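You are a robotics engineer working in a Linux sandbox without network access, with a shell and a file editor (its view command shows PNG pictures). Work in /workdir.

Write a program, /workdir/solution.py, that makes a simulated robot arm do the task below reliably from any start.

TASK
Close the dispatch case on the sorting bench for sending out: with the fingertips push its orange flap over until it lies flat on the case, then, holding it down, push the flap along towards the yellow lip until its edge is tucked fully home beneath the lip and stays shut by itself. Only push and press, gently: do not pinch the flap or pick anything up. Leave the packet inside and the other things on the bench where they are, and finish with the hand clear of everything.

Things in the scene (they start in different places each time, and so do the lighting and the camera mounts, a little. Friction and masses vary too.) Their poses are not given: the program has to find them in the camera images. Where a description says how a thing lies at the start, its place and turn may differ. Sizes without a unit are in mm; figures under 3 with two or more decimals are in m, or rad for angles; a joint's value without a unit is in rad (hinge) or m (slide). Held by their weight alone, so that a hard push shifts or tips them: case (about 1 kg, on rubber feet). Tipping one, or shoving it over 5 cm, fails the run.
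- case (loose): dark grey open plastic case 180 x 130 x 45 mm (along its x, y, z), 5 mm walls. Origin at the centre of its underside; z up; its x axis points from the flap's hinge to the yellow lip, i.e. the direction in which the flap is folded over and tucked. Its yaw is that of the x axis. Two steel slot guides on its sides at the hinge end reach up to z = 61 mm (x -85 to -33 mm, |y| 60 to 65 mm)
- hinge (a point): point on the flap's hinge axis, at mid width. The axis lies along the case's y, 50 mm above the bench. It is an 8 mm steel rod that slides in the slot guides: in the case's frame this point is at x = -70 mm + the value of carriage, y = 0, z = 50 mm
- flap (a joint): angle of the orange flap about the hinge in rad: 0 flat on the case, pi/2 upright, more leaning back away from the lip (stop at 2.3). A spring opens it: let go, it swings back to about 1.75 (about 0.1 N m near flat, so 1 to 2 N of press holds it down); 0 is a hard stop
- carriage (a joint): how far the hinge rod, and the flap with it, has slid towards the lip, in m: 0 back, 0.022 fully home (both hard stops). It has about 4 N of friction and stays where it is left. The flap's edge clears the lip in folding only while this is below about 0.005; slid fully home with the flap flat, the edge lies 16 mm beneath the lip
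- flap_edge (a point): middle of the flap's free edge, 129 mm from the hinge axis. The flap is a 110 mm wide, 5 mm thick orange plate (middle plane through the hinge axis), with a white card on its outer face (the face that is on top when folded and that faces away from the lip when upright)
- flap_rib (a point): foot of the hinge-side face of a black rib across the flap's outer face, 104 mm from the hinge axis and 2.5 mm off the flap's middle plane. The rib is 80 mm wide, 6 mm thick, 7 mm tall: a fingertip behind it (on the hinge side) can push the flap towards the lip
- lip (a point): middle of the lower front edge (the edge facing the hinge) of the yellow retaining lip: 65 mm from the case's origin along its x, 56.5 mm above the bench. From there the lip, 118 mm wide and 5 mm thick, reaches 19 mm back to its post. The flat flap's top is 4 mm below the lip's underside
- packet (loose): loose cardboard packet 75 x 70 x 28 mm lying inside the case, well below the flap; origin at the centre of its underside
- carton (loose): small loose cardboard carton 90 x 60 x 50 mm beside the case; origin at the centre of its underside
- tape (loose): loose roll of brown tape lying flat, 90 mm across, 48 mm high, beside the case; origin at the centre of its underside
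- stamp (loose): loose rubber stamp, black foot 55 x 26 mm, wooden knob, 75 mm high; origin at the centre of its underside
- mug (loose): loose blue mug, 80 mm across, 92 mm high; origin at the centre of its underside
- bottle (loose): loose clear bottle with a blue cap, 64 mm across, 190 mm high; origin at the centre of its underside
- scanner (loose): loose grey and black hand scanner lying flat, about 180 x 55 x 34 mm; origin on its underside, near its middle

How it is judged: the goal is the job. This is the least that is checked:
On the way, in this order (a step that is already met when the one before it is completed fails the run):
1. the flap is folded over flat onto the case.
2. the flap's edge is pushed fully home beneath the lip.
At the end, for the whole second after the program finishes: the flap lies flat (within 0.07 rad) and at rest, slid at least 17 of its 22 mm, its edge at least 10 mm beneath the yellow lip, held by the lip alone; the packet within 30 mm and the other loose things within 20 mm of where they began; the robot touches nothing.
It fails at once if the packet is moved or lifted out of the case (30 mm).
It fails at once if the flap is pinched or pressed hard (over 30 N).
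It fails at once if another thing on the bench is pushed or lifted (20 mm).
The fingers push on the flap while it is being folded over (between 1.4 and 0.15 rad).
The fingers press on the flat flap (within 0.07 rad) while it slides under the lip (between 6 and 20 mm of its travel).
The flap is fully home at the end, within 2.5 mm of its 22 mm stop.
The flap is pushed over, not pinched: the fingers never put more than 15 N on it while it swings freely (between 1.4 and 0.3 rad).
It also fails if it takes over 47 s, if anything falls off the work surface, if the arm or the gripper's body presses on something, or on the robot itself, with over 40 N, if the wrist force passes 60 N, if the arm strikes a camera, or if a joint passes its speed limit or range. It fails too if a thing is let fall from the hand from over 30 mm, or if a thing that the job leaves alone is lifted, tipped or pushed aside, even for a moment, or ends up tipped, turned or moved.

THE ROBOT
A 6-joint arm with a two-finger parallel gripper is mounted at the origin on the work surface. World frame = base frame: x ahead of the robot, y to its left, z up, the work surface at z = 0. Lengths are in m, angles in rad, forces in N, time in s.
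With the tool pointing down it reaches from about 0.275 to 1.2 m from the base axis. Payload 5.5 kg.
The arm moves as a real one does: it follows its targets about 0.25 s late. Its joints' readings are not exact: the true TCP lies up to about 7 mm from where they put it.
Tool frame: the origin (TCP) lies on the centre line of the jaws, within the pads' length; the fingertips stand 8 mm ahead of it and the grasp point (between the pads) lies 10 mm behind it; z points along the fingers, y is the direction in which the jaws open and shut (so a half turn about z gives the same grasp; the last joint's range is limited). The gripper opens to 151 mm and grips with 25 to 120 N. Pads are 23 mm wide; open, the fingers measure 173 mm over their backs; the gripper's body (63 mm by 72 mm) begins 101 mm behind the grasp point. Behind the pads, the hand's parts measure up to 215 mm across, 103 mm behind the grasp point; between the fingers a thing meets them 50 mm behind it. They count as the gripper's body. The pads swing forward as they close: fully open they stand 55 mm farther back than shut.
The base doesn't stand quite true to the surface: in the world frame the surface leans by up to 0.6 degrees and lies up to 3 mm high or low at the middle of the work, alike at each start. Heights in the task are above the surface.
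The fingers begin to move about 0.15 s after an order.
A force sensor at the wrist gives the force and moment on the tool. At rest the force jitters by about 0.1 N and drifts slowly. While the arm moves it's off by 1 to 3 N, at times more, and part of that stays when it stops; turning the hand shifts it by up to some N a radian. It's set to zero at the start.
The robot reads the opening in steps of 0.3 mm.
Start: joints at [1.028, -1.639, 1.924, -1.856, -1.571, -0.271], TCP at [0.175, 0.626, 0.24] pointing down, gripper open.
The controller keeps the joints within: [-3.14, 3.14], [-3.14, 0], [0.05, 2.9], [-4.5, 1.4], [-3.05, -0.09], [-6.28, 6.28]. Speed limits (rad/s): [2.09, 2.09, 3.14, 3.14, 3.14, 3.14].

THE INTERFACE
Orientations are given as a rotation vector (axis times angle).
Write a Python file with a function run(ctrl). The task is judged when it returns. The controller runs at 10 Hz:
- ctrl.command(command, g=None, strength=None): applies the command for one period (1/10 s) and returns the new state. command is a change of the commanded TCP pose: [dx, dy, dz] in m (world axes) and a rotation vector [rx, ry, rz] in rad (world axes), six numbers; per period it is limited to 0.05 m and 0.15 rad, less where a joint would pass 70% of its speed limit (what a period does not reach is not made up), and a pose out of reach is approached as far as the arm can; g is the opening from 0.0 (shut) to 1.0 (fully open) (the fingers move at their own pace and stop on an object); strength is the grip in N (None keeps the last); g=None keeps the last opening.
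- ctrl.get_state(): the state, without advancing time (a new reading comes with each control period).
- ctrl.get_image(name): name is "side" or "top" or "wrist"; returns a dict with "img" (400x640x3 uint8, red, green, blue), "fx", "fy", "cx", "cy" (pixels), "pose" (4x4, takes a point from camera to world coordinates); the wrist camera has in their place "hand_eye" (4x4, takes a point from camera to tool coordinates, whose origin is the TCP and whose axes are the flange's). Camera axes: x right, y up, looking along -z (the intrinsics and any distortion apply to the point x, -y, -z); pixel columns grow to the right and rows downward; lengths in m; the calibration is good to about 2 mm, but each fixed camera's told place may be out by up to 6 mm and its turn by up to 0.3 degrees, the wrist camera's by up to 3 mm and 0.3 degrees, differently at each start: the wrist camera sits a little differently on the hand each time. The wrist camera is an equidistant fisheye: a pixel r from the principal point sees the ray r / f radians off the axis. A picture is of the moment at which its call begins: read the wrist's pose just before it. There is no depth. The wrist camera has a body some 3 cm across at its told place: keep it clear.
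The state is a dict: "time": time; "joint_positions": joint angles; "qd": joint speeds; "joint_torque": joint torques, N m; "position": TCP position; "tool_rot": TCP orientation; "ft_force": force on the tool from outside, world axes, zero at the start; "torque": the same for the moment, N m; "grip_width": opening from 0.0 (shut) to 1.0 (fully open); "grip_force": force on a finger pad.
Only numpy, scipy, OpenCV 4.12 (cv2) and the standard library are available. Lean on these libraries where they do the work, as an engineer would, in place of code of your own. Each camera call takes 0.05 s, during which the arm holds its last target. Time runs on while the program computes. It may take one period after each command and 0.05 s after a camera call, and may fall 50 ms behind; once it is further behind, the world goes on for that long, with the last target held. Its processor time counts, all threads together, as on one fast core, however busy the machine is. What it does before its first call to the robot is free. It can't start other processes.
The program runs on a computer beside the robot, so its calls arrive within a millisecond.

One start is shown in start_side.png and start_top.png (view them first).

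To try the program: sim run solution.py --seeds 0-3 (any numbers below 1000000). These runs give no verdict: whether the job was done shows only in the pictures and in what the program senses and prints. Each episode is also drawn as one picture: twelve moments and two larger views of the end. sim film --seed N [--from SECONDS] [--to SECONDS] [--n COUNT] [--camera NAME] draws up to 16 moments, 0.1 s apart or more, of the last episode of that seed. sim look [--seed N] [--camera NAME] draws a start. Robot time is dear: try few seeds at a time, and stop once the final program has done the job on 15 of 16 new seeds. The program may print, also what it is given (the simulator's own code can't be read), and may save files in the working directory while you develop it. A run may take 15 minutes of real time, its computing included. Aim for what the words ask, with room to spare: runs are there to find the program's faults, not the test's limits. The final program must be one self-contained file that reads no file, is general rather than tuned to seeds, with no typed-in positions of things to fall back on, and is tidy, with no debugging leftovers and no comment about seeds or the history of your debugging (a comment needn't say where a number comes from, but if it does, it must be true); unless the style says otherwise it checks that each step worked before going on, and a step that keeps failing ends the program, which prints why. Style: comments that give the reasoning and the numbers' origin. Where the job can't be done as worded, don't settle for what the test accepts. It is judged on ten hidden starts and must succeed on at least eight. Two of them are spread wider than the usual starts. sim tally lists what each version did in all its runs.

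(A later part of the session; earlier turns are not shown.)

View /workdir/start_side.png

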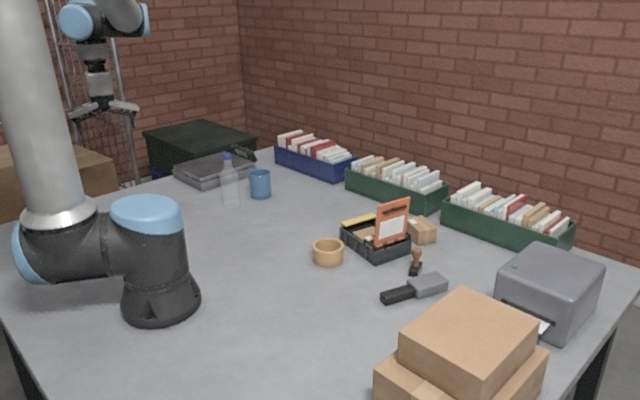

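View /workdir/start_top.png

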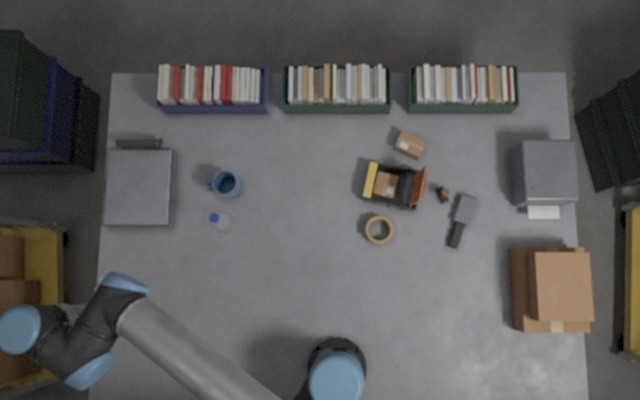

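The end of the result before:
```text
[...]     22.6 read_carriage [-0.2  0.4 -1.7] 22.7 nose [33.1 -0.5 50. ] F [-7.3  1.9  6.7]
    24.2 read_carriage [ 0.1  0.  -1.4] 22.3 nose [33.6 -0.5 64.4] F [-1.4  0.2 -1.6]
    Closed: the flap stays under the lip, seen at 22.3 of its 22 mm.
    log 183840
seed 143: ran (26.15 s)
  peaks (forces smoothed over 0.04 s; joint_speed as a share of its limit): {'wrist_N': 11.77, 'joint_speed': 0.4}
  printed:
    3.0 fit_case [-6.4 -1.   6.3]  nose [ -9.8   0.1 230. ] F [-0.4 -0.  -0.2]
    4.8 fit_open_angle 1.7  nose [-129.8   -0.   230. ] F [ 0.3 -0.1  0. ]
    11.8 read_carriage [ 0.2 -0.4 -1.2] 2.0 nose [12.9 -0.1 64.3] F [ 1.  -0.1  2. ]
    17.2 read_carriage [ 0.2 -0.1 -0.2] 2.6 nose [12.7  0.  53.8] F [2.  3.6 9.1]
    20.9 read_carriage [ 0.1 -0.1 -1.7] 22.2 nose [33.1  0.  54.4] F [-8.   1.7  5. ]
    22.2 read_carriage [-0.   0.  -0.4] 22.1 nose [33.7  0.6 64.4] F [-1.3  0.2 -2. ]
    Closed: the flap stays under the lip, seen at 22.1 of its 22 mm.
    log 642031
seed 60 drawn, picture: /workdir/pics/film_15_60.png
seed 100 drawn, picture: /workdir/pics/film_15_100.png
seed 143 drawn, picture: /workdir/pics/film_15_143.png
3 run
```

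```bash
cd /workdir; cat solution.py; awk 'length>100{print FILENAME": "FNR}' solution.py; sim tally
```

```text
"""Close the dispatch case: fold its flap over and tuck it under the lip.

The gripper stays shut and points straight down, so it is only ever a blunt pusher. Its x axis
is kept along the case's, which puts the wrist camera on the lip's side of the fingers.

1. The top camera finds the case roughly. The wrist camera then measures it relative to the
   hand, so that the arm's own position error largely cancels.
2. The fingertips go down behind the flap and follow its arc, just below the rib.
3. They creep down until the wrist feels the flap's hard stop.
4. Pressing, they push the flap home. The whole case slides at little more force than the
   carriage needs, so the end of travel is judged by eye (rib against lip), not by force.
5. The hand lifts off and checks that the flap has stayed home.

Lengths are in m, angles in rad, forces in N.
"""
import itertools

import cv2
import numpy as np
from scipy.ndimage import map_coordinates
from scipy.optimize import least_squares
from scipy.spatial import ConvexHull
from scipy.spatial.transform import Rotation

# Geometry from the task description, in metres in the case's frame.
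RIM_Z = 0.045
HINGE_X, HINGE_Z = -0.070, 0.050
TRAVEL = 0.022
FLAP_LENGTH, FLAP_WIDTH, FLAP_THICKNESS = 0.129, 0.110, 0.005
FLAP_TOP = HINGE_Z + FLAP_THICKNESS / 2
FLAP_STOP = 2.3
RIB_RADIUS, RIB_THICKNESS, RIB_HEIGHT = 0.104, 0.006, 0.007
LIP_X, LIP_WIDTH, LIP_BOTTOM, LIP_TOP = 0.065, 0.118, 0.0565, 0.0615
LIP_DEPTH = 0.025  # with its post, the lip runs to the case's end at x = 90 mm

PERIOD = 0.1
# The "nose" is the fingertips' leading edge, which does the pushing: half a pad's width
# (23 mm) ahead of the TCP and 8 mm below it.
NOSE = np.array([0.0115, 0.0, -0.008])
# Where it pushes, in flap coordinates. Far from the hinge the spring takes about 1 N, too little
# to shift the carriage (4 N) early; 14 mm short of the rib allows for the camera's errors.
PUSH_POINT = np.array([RIB_RADIUS - 0.014, 0.0, FLAP_THICKNESS / 2])
SAFE_HEIGHT = 0.23   # 40 mm over the bottle, the tallest loose thing
NEARLY_FLAT = 0.14   # the flap's edge is still above the lip's top, which it passes at 0.11
HELD_ANGLE = 0.03    # let go, the flap rises through the 4 mm gap until the lip holds it
TOUCH = 2.5          # a hard contact: well above the wrist sensor's noise while creeping
BLOCKED = 9.0        # above the sensor's error in motion plus the spring, below the 15 N allowed
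MAX_PUSH = 12.0      # three times the carriage's friction
# Press for each stroke of the slide. Pressing adds grip both at the fingertips and under the
# case's feet, so a stroke that falls short is followed by a firmer one; the limit is 30 N.
PRESSES = (6.0, 8.0, 10.0, 12.0)
OVERTRAVEL = 0.002       # covers the arm's give (measured: 0.9 mm) and the camera's error
HOME_TOLERANCE = 0.0012  # half of the 2.5 mm allowed
YELLOW, ORANGE = 1, -1  # sign of the colour score in View.outline


class Failed(Exception):
    """A step did not work; the message says why."""


def grid(xs, ys, zs):
    """All combinations of the coordinates; with two values each, a box's corners."""
    return np.array(list(itertools.product(xs, ys, zs)))


class Case:
    """The case's frame: an origin and a yaw."""

    def __init__(self, origin, yaw):
        self.origin = np.asarray(origin, float)
        self.yaw = yaw
        self.axes = Rotation.from_euler("z", yaw).as_matrix()

    def world(self, points):
        return self.origin + np.asarray(points) @ self.axes.T

    def local(self, points):
        return (points - self.origin) @ self.axes


def on_flap(points, angle, carriage=0.0):
    """Flap coordinates (out from the hinge, across, off the middle plane) to the case's."""
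    turn = Rotation.from_euler("y", -angle)
    return turn.apply(points) + [HINGE_X + carriage, 0.0, HINGE_Z]


# Corners of the coloured parts. The lip's yellow post reaches down to the case's rim.
LIP_CORNERS = np.vstack([
    grid([LIP_X], (-LIP_WIDTH / 2, LIP_WIDTH / 2), (LIP_BOTTOM, LIP_TOP)),
    grid([LIP_X + LIP_DEPTH], (-LIP_WIDTH / 2, LIP_WIDTH / 2), (RIM_Z, LIP_TOP))])
FLAP_CORNERS = grid((0.0, FLAP_LENGTH), (-FLAP_WIDTH / 2, FLAP_WIDTH / 2),
                    (-FLAP_THICKNESS / 2, FLAP_THICKNESS / 2))


# ---------------------------------------------------------------- seeing

class View:
    """One white-balanced picture with its camera model."""

    def __init__(self, ctrl, name):
        state = ctrl.get_state()
        shot = ctrl.get_image(name)
        # Grey things fill most of the picture's middle, so its median is the light's tint.
        rgb = shot["img"].astype(np.float32)
        middle = rgb[70::6, 110:530:6].reshape(-1, 3) + 1
        tint = np.median(middle / middle.mean(axis=1, keepdims=True), axis=0)
        self.rgb = cv2.GaussianBlur(rgb / tint, (0, 0), 0.8)
        # 2G - R - B is strongly positive on the lip, strongly negative on the flap,
        # and near zero on grey, white, black and cardboard.
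        self.colour = self.rgb @ np.float32([-1, 2, -1])
        self.focal = np.array([shot["fx"], shot["fy"]])
        self.centre = np.array([shot["cx"], shot["cy"]])
        self.fisheye = name == "wrist"
        if self.fisheye:
            tool = np.eye(4)
            tool[:3, :3] = Rotation.from_rotvec(state["tool_rot"]).as_matrix()
            tool[:3, 3] = state["position"]
            pose = tool @ shot["hand_eye"]
        else:
            pose = np.asarray(shot["pose"])
        self.axes = pose[:3, :3] * [1, -1, -1]  # x right, y down, z ahead, as the intrinsics want
        self.origin = pose[:3, 3]

    def project(self, points):
        """World points to pixels."""
        p = (points - self.origin) @ self.axes
        if self.fisheye:
            r = np.maximum(np.hypot(p[:, 0], p[:, 1]), 1e-9)
            scale = np.arctan2(r, p[:, 2]) / r
        else:
            scale = 1 / p[:, 2]
        return self.centre + self.focal * p[:, :2] * scale[:, None]

    def rays(self, pixels):
        """Pixels to world directions."""
        xy = (pixels - self.centre) / self.focal
        if self.fisheye:
            r = np.linalg.norm(xy, axis=1)
            return np.c_[xy * np.sinc(r / np.pi)[:, None], np.cos(r)] @ self.axes.T
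        return np.c_[xy, np.ones(len(xy))] @ self.axes.T

    def at_height(self, rays, z):
        """World x and y at which rays from the camera pass the height z."""
        return self.origin[:2] + rays[:, :2] * (z - self.origin[2]) / rays[:, 2:]

    def sample(self, image, points, order=1):
        """Values of a one-channel image at world points; 0 outside the picture."""
        return map_coordinates(image, self.project(points).T[::-1], order=order)

    def outline(self, colour, seeds):
        """Rays to the outline of the yellow or orange patch that covers most of the seed points."""
        score = colour * self.colour
        full = np.percentile(self.sample(score, seeds), 95)
        if full < 8:
            part = "lip" if colour == YELLOW else "flap"
            raise Failed(f"the wrist camera does not see the {part} where it should be")
        # The edge lies at half of the nearby colour, so that shadow or glare doesn't shrink it.
        level = np.maximum(cv2.dilate(score, np.ones((9, 9), np.uint8)), 0.6 * full) / 2
        _, labels = cv2.connectedComponents((score > level).astype(np.uint8))
        patch = 1 + np.bincount(self.sample(labels, seeds, order=0), minlength=2)[1:].argmax()
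        contours, _ = cv2.findContours((labels == patch).astype(np.uint8),
                                       cv2.RETR_EXTERNAL, cv2.CHAIN_APPROX_NONE)
        u, v = max(contours, key=len)[:, 0].T
        # One Newton step puts each contour pixel on the half-contrast line.
        down, right = np.gradient(score)
        slope = np.c_[right[v, u], down[v, u]]
        shift = slope * ((level - score)[v, u] / ((slope ** 2).sum(axis=1) + 1e-6))[:, None]
        return self.rays(np.c_[u, v] + np.clip(shift, -1, 1))

    def misfit(self, outline, corners):
        """How far each outline ray passes outside the corners' silhouette, at the lip's height."""
        sides = ConvexHull(self.at_height(corners - self.origin, LIP_TOP)).equations
        return (self.at_height(outline, LIP_TOP) @ sides[:, :2].T + sides[:, 2]).max(axis=1)


def yellow_bars(view, hsv):
    """Centre, short axis and length of each yellow patch that is about the lip's size."""
    # The hue (degrees) that parts the lip from the redder cardboard varies with the light.
    for lowest_hue in (34, 38, 42, 46):
        yellow = cv2.inRange(hsv, (lowest_hue, 0.24, 0.3), (80, 1, 2))
        _, labels, stats, _ = cv2.connectedComponentsWithStats(yellow)
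        for patch in 1 + np.flatnonzero(stats[1:, cv2.CC_STAT_AREA] > 80):
            v, u = np.nonzero(labels == patch)
            points = view.at_height(view.rays(np.c_[u, v]), LIP_TOP)
            variance, axes = np.linalg.eigh(np.cov(points.T))
            depth, length = np.sqrt(12 * np.abs(variance))  # a bar's variance is length^2 / 12
            if abs(length - LIP_WIDTH) < 0.03 and 0.5 < depth / LIP_DEPTH < 1.7:
                yield points.mean(axis=0), axes[:, 0], length


def find_case(view):
    """Rough pose from above: a lip-sized yellow bar with the case's dark walls on one side."""
    hsv = cv2.cvtColor(view.rgb / 255, cv2.COLOR_RGB2HSV)
    walls = grid(np.linspace(-0.05, 0.05, 11), (-0.06, 0.06), [0.04])
    found = []
    for centre, axis, length in yellow_bars(view, hsv):
        # Search only the bench ahead of the robot: yellow bins stand on the floor to its sides.
        if centre[0] < 0.15 or abs(centre[1]) > 0.7:
            continue
        lip = view.sample(hsv[..., 2], np.array([[*centre, LIP_TOP]]))[0]
        for ahead in (axis, -axis):
            origin = centre - ahead * (LIP_X + LIP_DEPTH / 2)
            case = Case([*origin, 0.0], np.arctan2(ahead[1], ahead[0]))
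            wall = view.sample(hsv[..., 2], case.world(walls)).mean()
            found.append((wall / lip + abs(length / LIP_WIDTH - 1), case))
    if not found:
        raise Failed("the top camera sees no yellow lip")
    return min(found, key=lambda candidate: candidate[0])[1]


def fit_case(view, guess):
    """Fine pose: fit the lip's silhouette in a wrist picture. Its known size gives the height."""
    seeds = grid(np.linspace(0.05, 0.105, 12), np.linspace(-0.04, 0.04, 9), [LIP_TOP])
    outline = view.outline(YELLOW, guess.world(seeds))
    # Colour bleeds outwards by about 1 mrad, a third of a pixel (measured from pairs of views).
    bleed = 0.001 * (view.origin[2] - LIP_TOP)

    def misfit(pose):
        return view.misfit(outline, Case(pose[:3], pose[3]).world(LIP_CORNERS)) - bleed

    fit = least_squares(misfit, [*guess.origin, guess.yaw], loss="soft_l1", f_scale=0.0005)
    # The errors of arm, bench and camera together put the bench well within 25 mm of z = 0.
    if np.abs(fit.fun).mean() > 0.0015 or abs(fit.x[2]) > 0.025:
        raise Failed("the yellow patch in the wrist picture does not have the lip's shape")
    return Case(fit.x[:3], fit.x[3])


def fit_open_angle(view, case):
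    """The angle at which the open flap's silhouette best matches the orange patch."""
    angles = np.linspace(1.3, FLAP_STOP, 41)
    edge = grid([FLAP_LENGTH - 0.004], (-0.04, -0.02, 0.02, 0.04), [0.0])
    outline = view.outline(ORANGE, case.world(np.vstack([on_flap(edge, a) for a in angles])))
    misfits = [np.abs(view.misfit(outline, case.world(on_flap(FLAP_CORNERS, angle)))).mean()
               for angle in angles]
    if min(misfits) > 0.008:
        raise Failed("the orange patch in the wrist picture does not have the open flap's shape")
    return angles[np.argmin(misfits)]


def read_carriage(view, guess, angle=0.0):
    """The case's present pose, and the carriage's travel from where the folded flap's rib lies."""
    case = fit_case(view, guess)
    # Scan the rib's upper hinge-side edge over its travel, to either side of the fingers.
    across = np.r_[-36:-21:2, 22:37:2] / 1000
    edge = on_flap(grid([RIB_RADIUS], across, [FLAP_THICKNESS / 2 + RIB_HEIGHT]), angle)
    travels = np.arange(-0.010, TRAVEL + 0.005, 0.0001)
    points = case.world((edge + travels[:, None, None] * [1, 0, 0]).reshape(-1, 3))
    red, green = (view.sample(view.rgb[..., c], points).reshape(len(travels), -1).mean(axis=1)
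                  for c in (0, 1))
    # A ratio, so that the rib's shadow still counts as orange and only the black rib does not.
    redness = (red - green) / (red + 1)
    level = np.percentile(redness, 80)  # plain orange fills at least a quarter of the scan
    orange = redness > level / 2
    ends = np.flatnonzero(orange[:-1] & ~orange[1:])
    # The true edge has clear orange 3 mm before it; reflections on the fingers do not.
    ends = [i for i in ends if redness[max(i - 30, 0)] > max(0.65 * level, 0.06)]
    if not ends:
        raise Failed("the flap's rib is not where a folded flap would have it")
    # Orange bleeds about 1 mm into the rib (measured with the carriage on its stop).
    return case, travels[ends[0]] - 0.001


# ---------------------------------------------------------------- moving

class Hand:
    """The shut gripper, steered by its nose in the case's frame."""

    def __init__(self, ctrl):
        self.ctrl = ctrl
        self.case = Case(np.zeros(3), 0.0)  # the world frame, until the case is found
        self.state = ctrl.get_state()
        self.target = np.array(self.state["position"])
        self.force_zero = np.zeros(3)

    @property
    def nose(self):
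        """Where the nose is."""
        return self.case.local(self.state["position"]) + NOSE

    @property
    def aim(self):
        """Where the nose has been told to be; it follows about 0.25 s later."""
        return self.case.local(self.target) + NOSE

    @property
    def force(self):
        return (self.state["ft_force"] - self.force_zero) @ self.case.axes

    def step(self, shift=(0, 0, 0), turn=(0, 0, 0)):
        """One control period, with the fingers shut at their weakest grip."""
        shift = self.case.axes @ shift
        self.target += shift
        self.state = self.ctrl.command(np.r_[shift, turn], g=0.0, strength=25)

    def tare(self):
        """Zero the force here, since every move leaves some offset behind."""
        readings = []
        for _ in range(3):
            self.step()
            readings.append(self.state["ft_force"])
        self.force_zero = np.mean(readings, axis=0)

    def follow(self, path, doing, turns=None):
        """Pass one point per period; on meeting anything firm, stop there and give up."""
        for i, point in enumerate(path):
            self.step(point - self.aim, np.zeros(3) if turns is None else turns[i])
            if doing and np.linalg.norm(self.force) > BLOCKED:
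                self.step(self.nose - self.aim)
                raise Failed(f"the hand met an obstacle while {doing}")

    def move(self, goal, speed, doing=None, align=False):
        """Go straight at this mean speed, guarded by force if `doing` names the move."""
        turn = np.zeros(3)
        if align:
            downwards = Rotation.from_matrix(self.case.axes * [1, -1, -1])
            turn = (downwards * Rotation.from_rotvec(self.state["tool_rot"]).inv()).as_rotvec()
        shift = goal - self.aim
        # Turning at 0.6 rad/s stays far from the joints' speed limits, so no command is cut short.
        progress = ease(max(np.linalg.norm(shift) / speed, np.linalg.norm(turn) / 0.6))
        self.follow(self.aim + np.outer(progress[1:], shift), doing,
                    np.outer(np.diff(progress), turn))

    def let_go(self):
        """Rise straight up, since drifting back while still pressing would drag the flap out."""
        clear = FLAP_TOP + 0.012  # the lip lets the flap rise by only 4 mm
        self.move([*self.aim[:2], max(clear, self.aim[2])], 0.015)

    def withdraw(self):
        """Go up clear of everything, slanting to the hinge lest an open flap's rib snag the nose."""
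        self.let_go()
        up = max(SAFE_HEIGHT - self.aim[2], 0.0)
        back = np.clip(self.aim[0] - HINGE_X, 0.0, up)
        self.move(self.aim + [-back, 0.0, up], 0.12)
        for _ in range(5):  # let the arm catch up and come to rest
            self.step()

    def press_correction(self, press):
        """This period's change of height that brings the downward press towards `press`."""
        if self.force[2] < TOUCH:
            return -0.0003  # at 3 mm/s the arm's lag overshoots a hard contact by about 5 N
        # The contact measures about 17 N/mm; a fifth of the error per period is stable with the lag.
        return np.clip(0.2 * (self.force[2] - press) / 17000, -0.0002, 0.0002)

    def measure(self, reader, *args):
        """Come to rest and apply a reader to a wrist picture, with up to three pictures."""
        for tries_left in (2, 1, 0):
            for _ in range(6):
                self.step()
            try:
                return reader(View(self.ctrl, "wrist"), self.case, *args)
            except Failed:
                if not tries_left:
                    raise


def ease(seconds):
    """Progress from 0 to 1, one value per period, starting and ending at rest."""
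    periods = max(int(np.ceil(seconds / PERIOD)), 4)
    return (1 - np.cos(np.linspace(0, np.pi, periods + 1))) / 2


# ---------------------------------------------------------------- the job

def locate(hand):
    """Find the case and hover over its open flap; returns the flap's angle."""
    hand.case = find_case(View(hand.ctrl, "top"))
    # From over the case's middle the camera looks straight down on the lip.
    hand.move([-0.01, 0.0, SAFE_HEIGHT], 0.25, align=True)
    hand.case = hand.measure(fit_case)
    # From 60 mm behind the hinge the fingers no longer hide the flap's edge.
    hand.move([HINGE_X - 0.06, 0.0, SAFE_HEIGHT], 0.12, align=True)
    return hand.measure(fit_open_angle)


def fold(hand, open_angle):
    """Go down behind the flap and push it over until it is nearly flat."""
    hand.tare()
    overhangs = [[FLAP_LENGTH, 0.0, FLAP_THICKNESS / 2],
                 [RIB_RADIUS + RIB_THICKNESS, 0.0, FLAP_THICKNESS / 2 + RIB_HEIGHT], PUSH_POINT]
    behind = on_flap(overhangs, open_angle)[:, 0].min() - 0.012  # over twice the camera's error
    hand.move([behind, 0.0, SAFE_HEIGHT - 0.02], 0.08)
    hand.move([behind, 0.0, on_flap(PUSH_POINT, open_angle)[2]], 0.06, "going down behind the flap")
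    # Until the flap stands upright the arc is nearly level, so that part is a straight push.
    upright = min(open_angle, np.pi / 2)
    hand.move(on_flap(PUSH_POINT, upright), 0.04, "raising the flap")
    # On the way down the nose drifts 6 mm towards the hinge. Its friction then draws the carriage
    # back rather than forward, where the edge would no longer clear the lip.
    arc = [on_flap(PUSH_POINT - [0.006 * done, 0.0, 0.0], upright + (NEARLY_FLAT - upright) * done)
           for done in ease(3.5)]
    hand.follow(arc, "folding the flap")
    # Finding the rib proves that the flap came along and that the fingertips are behind it.
    hand.case, _ = hand.measure(read_carriage, NEARLY_FLAT)


def press_flat(hand):
    """Creep down until the flap is felt on its hard stop for 0.5 s; returns the carriage's travel."""
    hand.tare()
    felt = 0
    while felt < 5:
        hand.step([0.0, 0.0, hand.press_correction(PRESSES[0])])
        felt = felt + 1 if hand.force[2] > TOUCH else 0
        if hand.nose[2] < FLAP_TOP - 0.008:
            raise Failed("no hard stop was felt where the flap should lie flat")
    hand.case, carriage = hand.measure(read_carriage)
    # With the carriage too far forward the edge lands on the lip and stops the nose 9 mm high.
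    if hand.nose[2] > FLAP_TOP + 0.006:
        raise Failed("the flap stops short of flat: its edge may be resting on the lip")
    return carriage


def slide_home(hand, carriage):
    """Holding the flap down, push it along by the travel that the camera says is left."""
    for press in PRESSES:
        # Friction carries the flap along; should the fingertips slip, the rib catches them.
        stroke = TRAVEL - carriage + OVERTRAVEL
        for share in np.diff(ease(stroke / 0.007)):
            hand.step([stroke * share, 0.0, hand.press_correction(press)])
            if -hand.force[0] > MAX_PUSH:
                hand.step([hand.nose[0] - hand.aim[0], 0.0, 0.0])
                break
        hand.case, carriage = hand.measure(read_carriage)
        if carriage > TRAVEL - HOME_TOLERANCE:
            return
    raise Failed(f"the flap will not slide beyond {carriage * 1000:.1f} of its 22 mm")


def tuck(hand):
    """Press, slide and let go, once more if need be; returns the travel seen after letting go."""
    for _ in range(2):
        slide_home(hand, press_flat(hand))
        hand.let_go()
        hand.case, carriage = hand.measure(read_carriage, HELD_ANGLE)
        if carriage > TRAVEL - HOME_TOLERANCE:
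            return carriage
    raise Failed(f"once let go, the flap lies at only {carriage * 1000:.1f} of its 22 mm")


def run(ctrl):
    hand = Hand(ctrl)
    try:
        fold(hand, locate(hand))
        carriage = tuck(hand)
        print(f"Closed: the flap stays under the lip, seen at {carriage * 1000:.1f} of its 22 mm.")
    except Failed as reason:
        print(f"Stopped: {reason}.")
    hand.withdraw()
solution.py: 329
solution.py: 341
solution.py: 396
version 1, p0.py: 1 runs, on seeds 0; peak wrist force 0 N, highest fall 0 mm, largest shift of a thing to be left alone 0 mm
version 2, p1.py: 2 runs, on seeds 0-1; peak wrist force 1 N, highest fall 0 mm, largest shift of a thing to be left alone 0 mm
version 3, dev.py: 1 runs, on seeds 1; peak wrist force 10 N, highest fall 0 mm, largest shift of a thing to be left alone 8 mm
version 4, dev.py: 3 runs, on seeds 8,22,142; peak wrist force 11 N, highest fall 0 mm, largest shift of a thing to be left alone 0 mm
version 5, dev.py: 4 runs, on seeds 60,65,100,143; peak wrist force 12 N, highest fall 0 mm, largest shift of a thing to be left alone 18 mm
version 6, dev.py: 1 runs, on seeds 60; peak wrist force 6 N, highest fall 0 mm, largest shift of a thing to be left alone 18 mm
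version 7, dev.py: 3 runs, on seeds 60,100,143; peak wrist force 12 N, highest fall 0 mm, largest shift of a thing to be left alone 1 mm
The program as it stands hasn't run.
```

```bash
cd /workdir; python3 - <<'E'
s=open('solution.py').read()
def rep(a,b):
    global s
    assert s.count(a)==1,a
    s=s.replace(a,b)
rep("def on_flap(points, angle, carriage=0.0):","def on_flap(points, angle):")
rep("(out from the hinge, across, off the middle plane) to the case's.","(from the hinge, across, off the middle plane) to the case's, carriage 0.")
rep("HINGE_X + carriage, 0.0","HINGE_X, 0.0")
rep("# Finding the rib proves that the flap came along and that the fingertips are behind it.","# Finding the rib shows that the flap came along; the closer view also refines the pose.")
rep("Go up clear of everything, slanting to the hinge lest an open flap's rib snag the nose.","Go up and clear, slanting to the hinge so that an unlatched flap's rib can't snag.")
rep("# The contact measures about 17 N/mm; a fifth of the error per period is stable with the lag.","# The contact measures about 17 N/mm; with the lag, a fifth of the error a period is stable.")
rep("Creep down until the flap is felt on its hard stop for 0.5 s; returns the carriage's travel.","Creep down until the flap's hard stop is felt for 0.5 s; returns the carriage's travel.")
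rep("half a pad's width\n# (23 mm) ahead","half of a pad's 23 mm\n# width ahead")
rep("SAFE_HEIGHT - 0.02], 0.08)","SAFE_HEIGHT - 0.02], 0.08)  # still 30 mm over the flap's edge")
open('solution.py','w').write(s)
open('abort.py','w').write(s.replace("        carriage = tuck(hand)\n","        raise Failed('forced')\n"))
E
sim run abort.py --seeds 60; sim run solution.py --seeds 1000-1007; sim tally | tail -3
```

```text
seed 60: ran (16.2 s)
  peaks (forces smoothed over 0.04 s; joint_speed as a share of its limit): {'wrist_N': 1.84, 'joint_speed': 0.39}
  printed:
    Stopped: forced.
seed 60 drawn, picture: /workdir/pics/film_16_60.png
1 run
seed 1000: ran (28.35 s)
  peaks (forces smoothed over 0.04 s; joint_speed as a share of its limit): {'wrist_N': 12.51, 'joint_speed': 0.48}
  printed:
    Closed: the flap stays under the lip, seen at 22.1 of its 22 mm.
seed 1001: ran (28.25 s)
  peaks (forces smoothed over 0.04 s; joint_speed as a share of its limit): {'wrist_N': 11.01, 'joint_speed': 0.39}
  printed:
    Closed: the flap stays under the lip, seen at 22.0 of its 22 mm.
seed 1002: ran (28.55 s)
  peaks (forces smoothed over 0.04 s; joint_speed as a share of its limit): {'wrist_N': 13.31, 'joint_speed': 0.43}
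  printed:
    Closed: the flap stays under the lip, seen at 22.4 of its 22 mm.
seed 1003: ran (28.95 s)
  peaks (forces smoothed over 0.04 s; joint_speed as a share of its limit): {'wrist_N': 12.53, 'joint_speed': 0.46}
  printed:
    Closed: the flap stays under the lip, seen at 21.5 of its 22 mm.
seed 1004: ran (28.95 s)
  peaks (forces smoothed over 0.04 s; joint_speed as a share of its limit): {'wrist_N': 12.2, 'joint_speed': 0.46}
  printed:
    Closed: the flap stays under the lip, seen at 21.8 of its 22 mm.
seed 1005: ran (28.35 s)
  peaks (forces smoothed over 0.04 s; joint_speed as a share of its limit): {'wrist_N': 11.94, 'joint_speed': 0.44}
  printed:
    Closed: the flap stays under the lip, seen at 22.3 of its 22 mm.
seed 1006: ran (27.75 s)
  peaks (forces smoothed over 0.04 s; joint_speed as a share of its limit): {'wrist_N': 11.55, 'joint_speed': 0.45}
  printed:
    Closed: the flap stays under the lip, seen at 22.0 of its 22 mm.
seed 1007: ran (27.95 s)
  peaks (forces smoothed over 0.04 s; joint_speed as a share of its limit): {'wrist_N': 12.02, 'joint_speed': 0.46}
  printed:
    Closed: the flap stays under the lip, seen at 21.3 of its 22 mm.
seed 1000 drawn, picture: /workdir/pics/film_24_1000.png
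seed 1001 drawn, picture: /workdir/pics/film_24_1001.png
seed 1002 drawn, picture: /workdir/pics/film_24_1002.png
seed 1003 drawn, picture: /workdir/pics/film_24_1003.png
seed 1004 drawn, picture: /workdir/pics/film_24_1004.png
seed 1005 drawn, picture: /workdir/pics/film_24_1005.png
seed 1006 drawn, picture: /workdir/pics/film_24_1006.png
seed 1007 drawn, picture: /workdir/pics/film_24_1007.png
8 run
version 7, dev.py: 3 runs, on seeds 60,100,143; peak wrist force 12 N, highest fall 0 mm, largest shift of a thing to be left alone 1 mm
version 8, abort.py: 1 runs, on seeds 60; peak wrist force 2 N, highest fall 0 mm, largest shift of a thing to be left alone 0 mm
version 9, solution.py as it stands: 8 runs, on seeds 1000-1007; peak wrist force 13 N, highest fall 0 mm, largest shift of a thing to be left alone 1 mm
```

```bash
cd /workdir; sim run solution.py --seeds 1008-1015 | grep -v drawn; sim tally | tail -1; python3 -c "
import cv2,glob,numpy as np
T=[]
for s in range(1000,1016):
    im=cv2.imread(glob.glob(f'pics/film_*_{s}.png')[0]); t=cv2.resize(im[750:930,190:390],None,fx=2.2,fy=2.2,interpolation=cv2.INTER_CUBIC); cv2.putText(t,str(s),(5,20),0,.7,(0,255,255),2); T.append(t)
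cv2.imwrite('m.png',np.vstack([np.hstack(T[i:i+4]) for i in range(0,16,4)]))"
```

View /workdir/m.png

```text
seed 1008: ran (27.85 s)
  peaks (forces smoothed over 0.04 s; joint_speed as a share of its limit): {'wrist_N': 11.29, 'joint_speed': 0.38}
  printed:
    Closed: the flap stays under the lip, seen at 22.1 of its 22 mm.
seed 1009: ran (28.05 s)
  peaks (forces smoothed over 0.04 s; joint_speed as a share of its limit): {'wrist_N': 11.78, 'joint_speed': 0.4}
  printed:
    Closed: the flap stays under the lip, seen at 21.8 of its 22 mm.
seed 1010: ran (26.65 s)
  peaks (forces smoothed over 0.04 s; joint_speed as a share of its limit): {'wrist_N': 11.89, 'joint_speed': 0.41}
  printed:
    Closed: the flap stays under the lip, seen at 22.0 of its 22 mm.
seed 1011: ran (28.55 s)
  peaks (forces smoothed over 0.04 s; joint_speed as a share of its limit): {'wrist_N': 11.22, 'joint_speed': 0.37}
  printed:
    Closed: the flap stays under the lip, seen at 22.7 of its 22 mm.
seed 1012: ran (28.55 s)
  peaks (forces smoothed over 0.04 s; joint_speed as a share of its limit): {'wrist_N': 12.42, 'joint_speed': 0.4}
  printed:
    Closed: the flap stays under the lip, seen at 22.3 of its 22 mm.
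seed 1013: ran (28.25 s)
  peaks (forces smoothed over 0.04 s; joint_speed as a share of its limit): {'wrist_N': 10.73, 'joint_speed': 0.4}
  printed:
    Closed: the flap stays under the lip, seen at 22.1 of its 22 mm.
seed 1014: ran (27.45 s)
  peaks (forces smoothed over 0.04 s; joint_speed as a share of its limit): {'wrist_N': 11.82, 'joint_speed': 0.38}
  printed:
    Closed: the flap stays under the lip, seen at 22.1 of its 22 mm.
seed 1015: ran (28.65 s)
  peaks (forces smoothed over 0.04 s; joint_speed as a share of its limit): {'wrist_N': 12.03, 'joint_speed': 0.4}
  printed:
    Closed: the flap stays under the lip, seen at 22.0 of its 22 mm.
8 run
version 9, solution.py as it stands: 16 runs, on seeds 1000-1015; peak wrist force 13 N, highest fall 0 mm, largest shift of a thing to be left alone 1 mm
```

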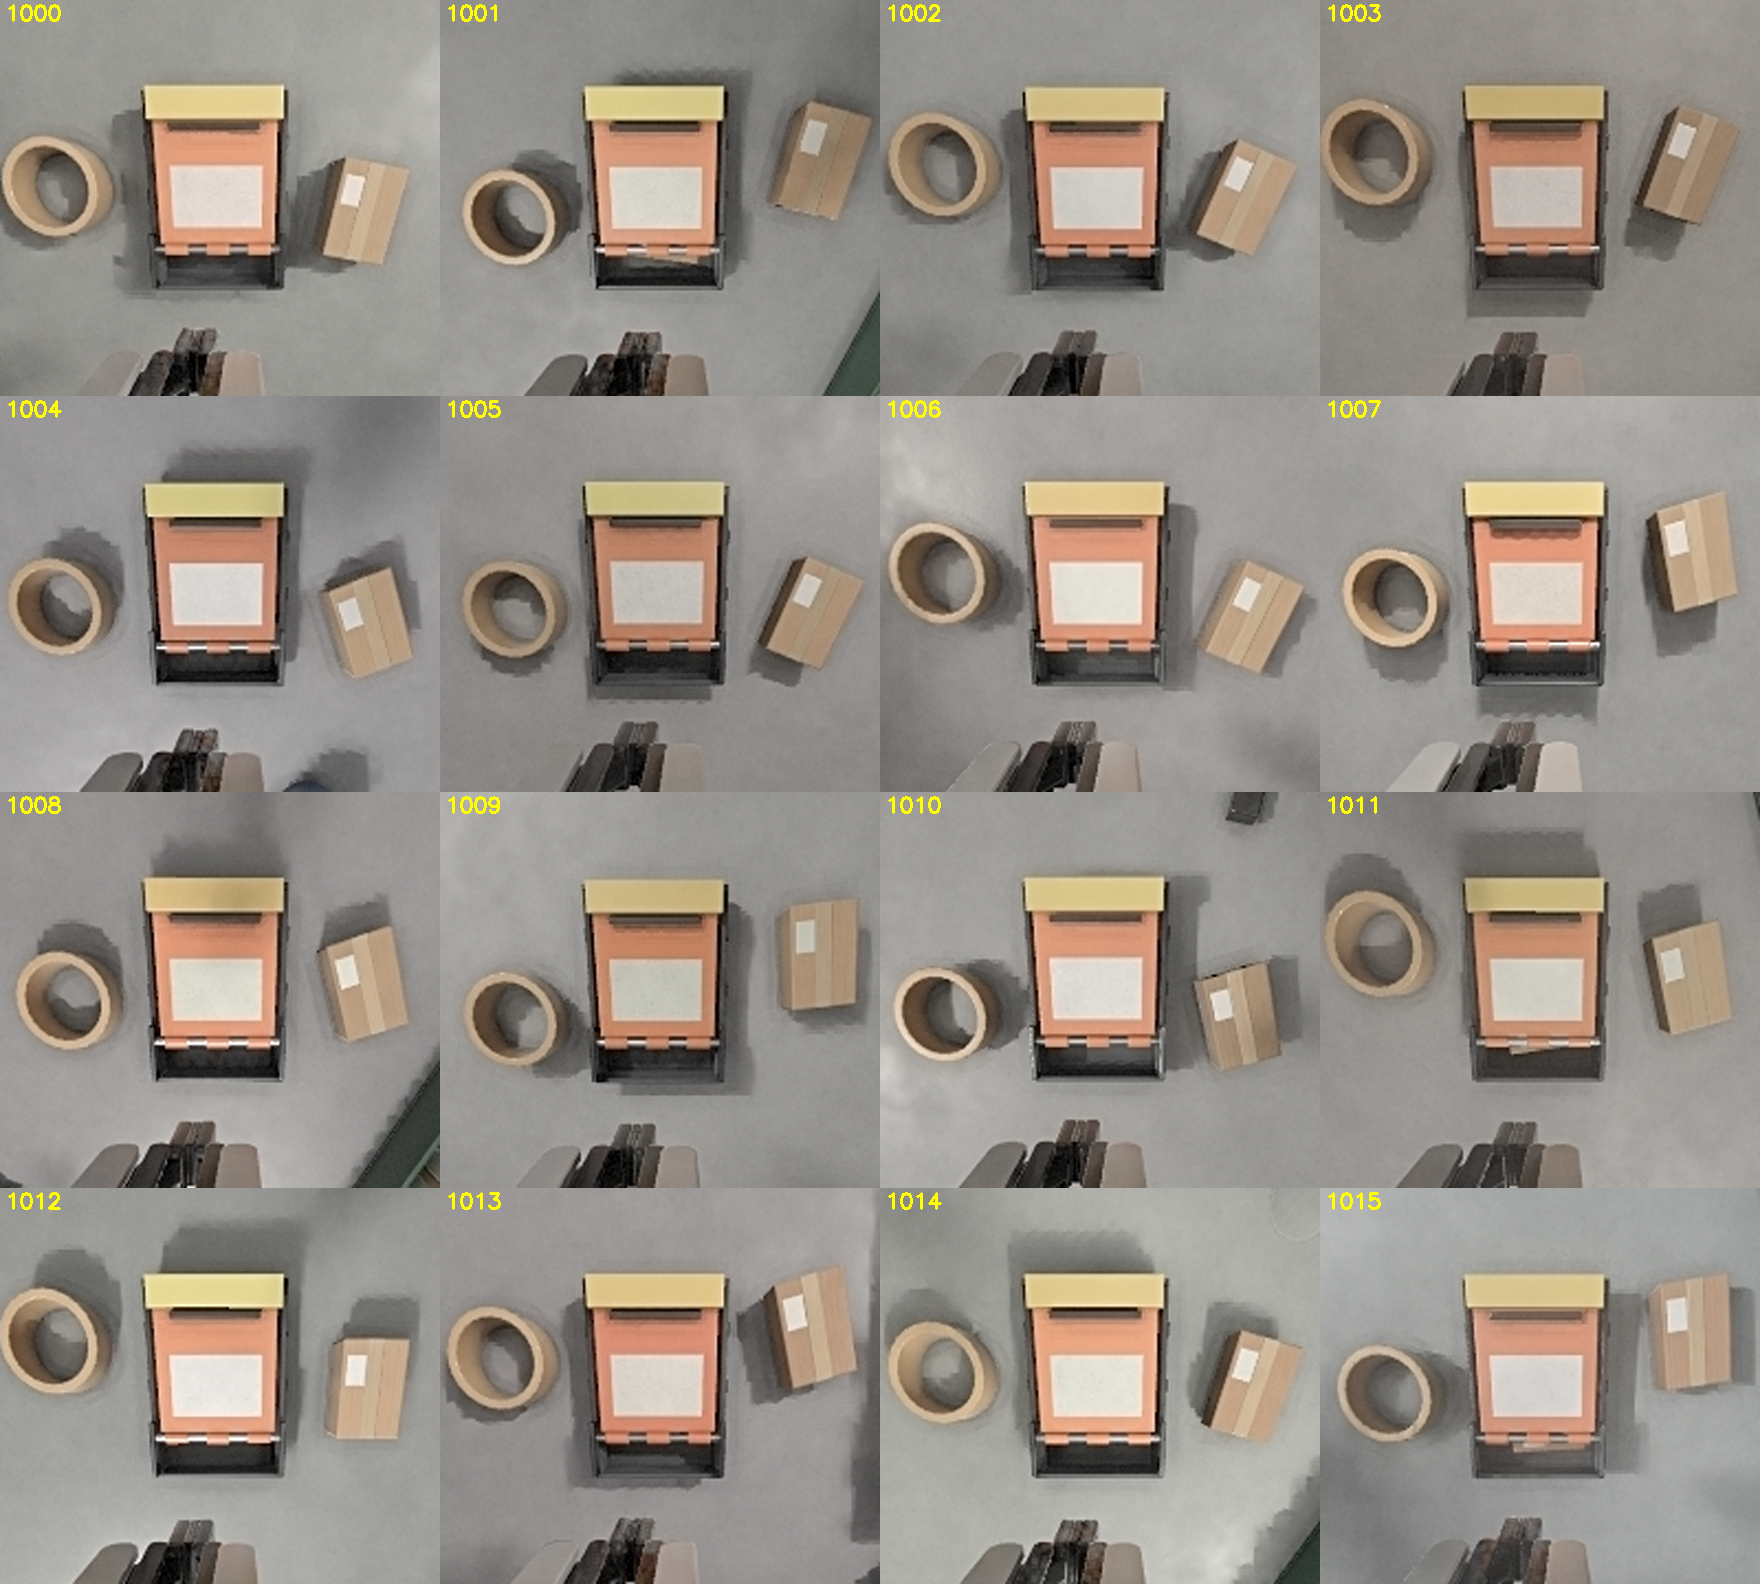

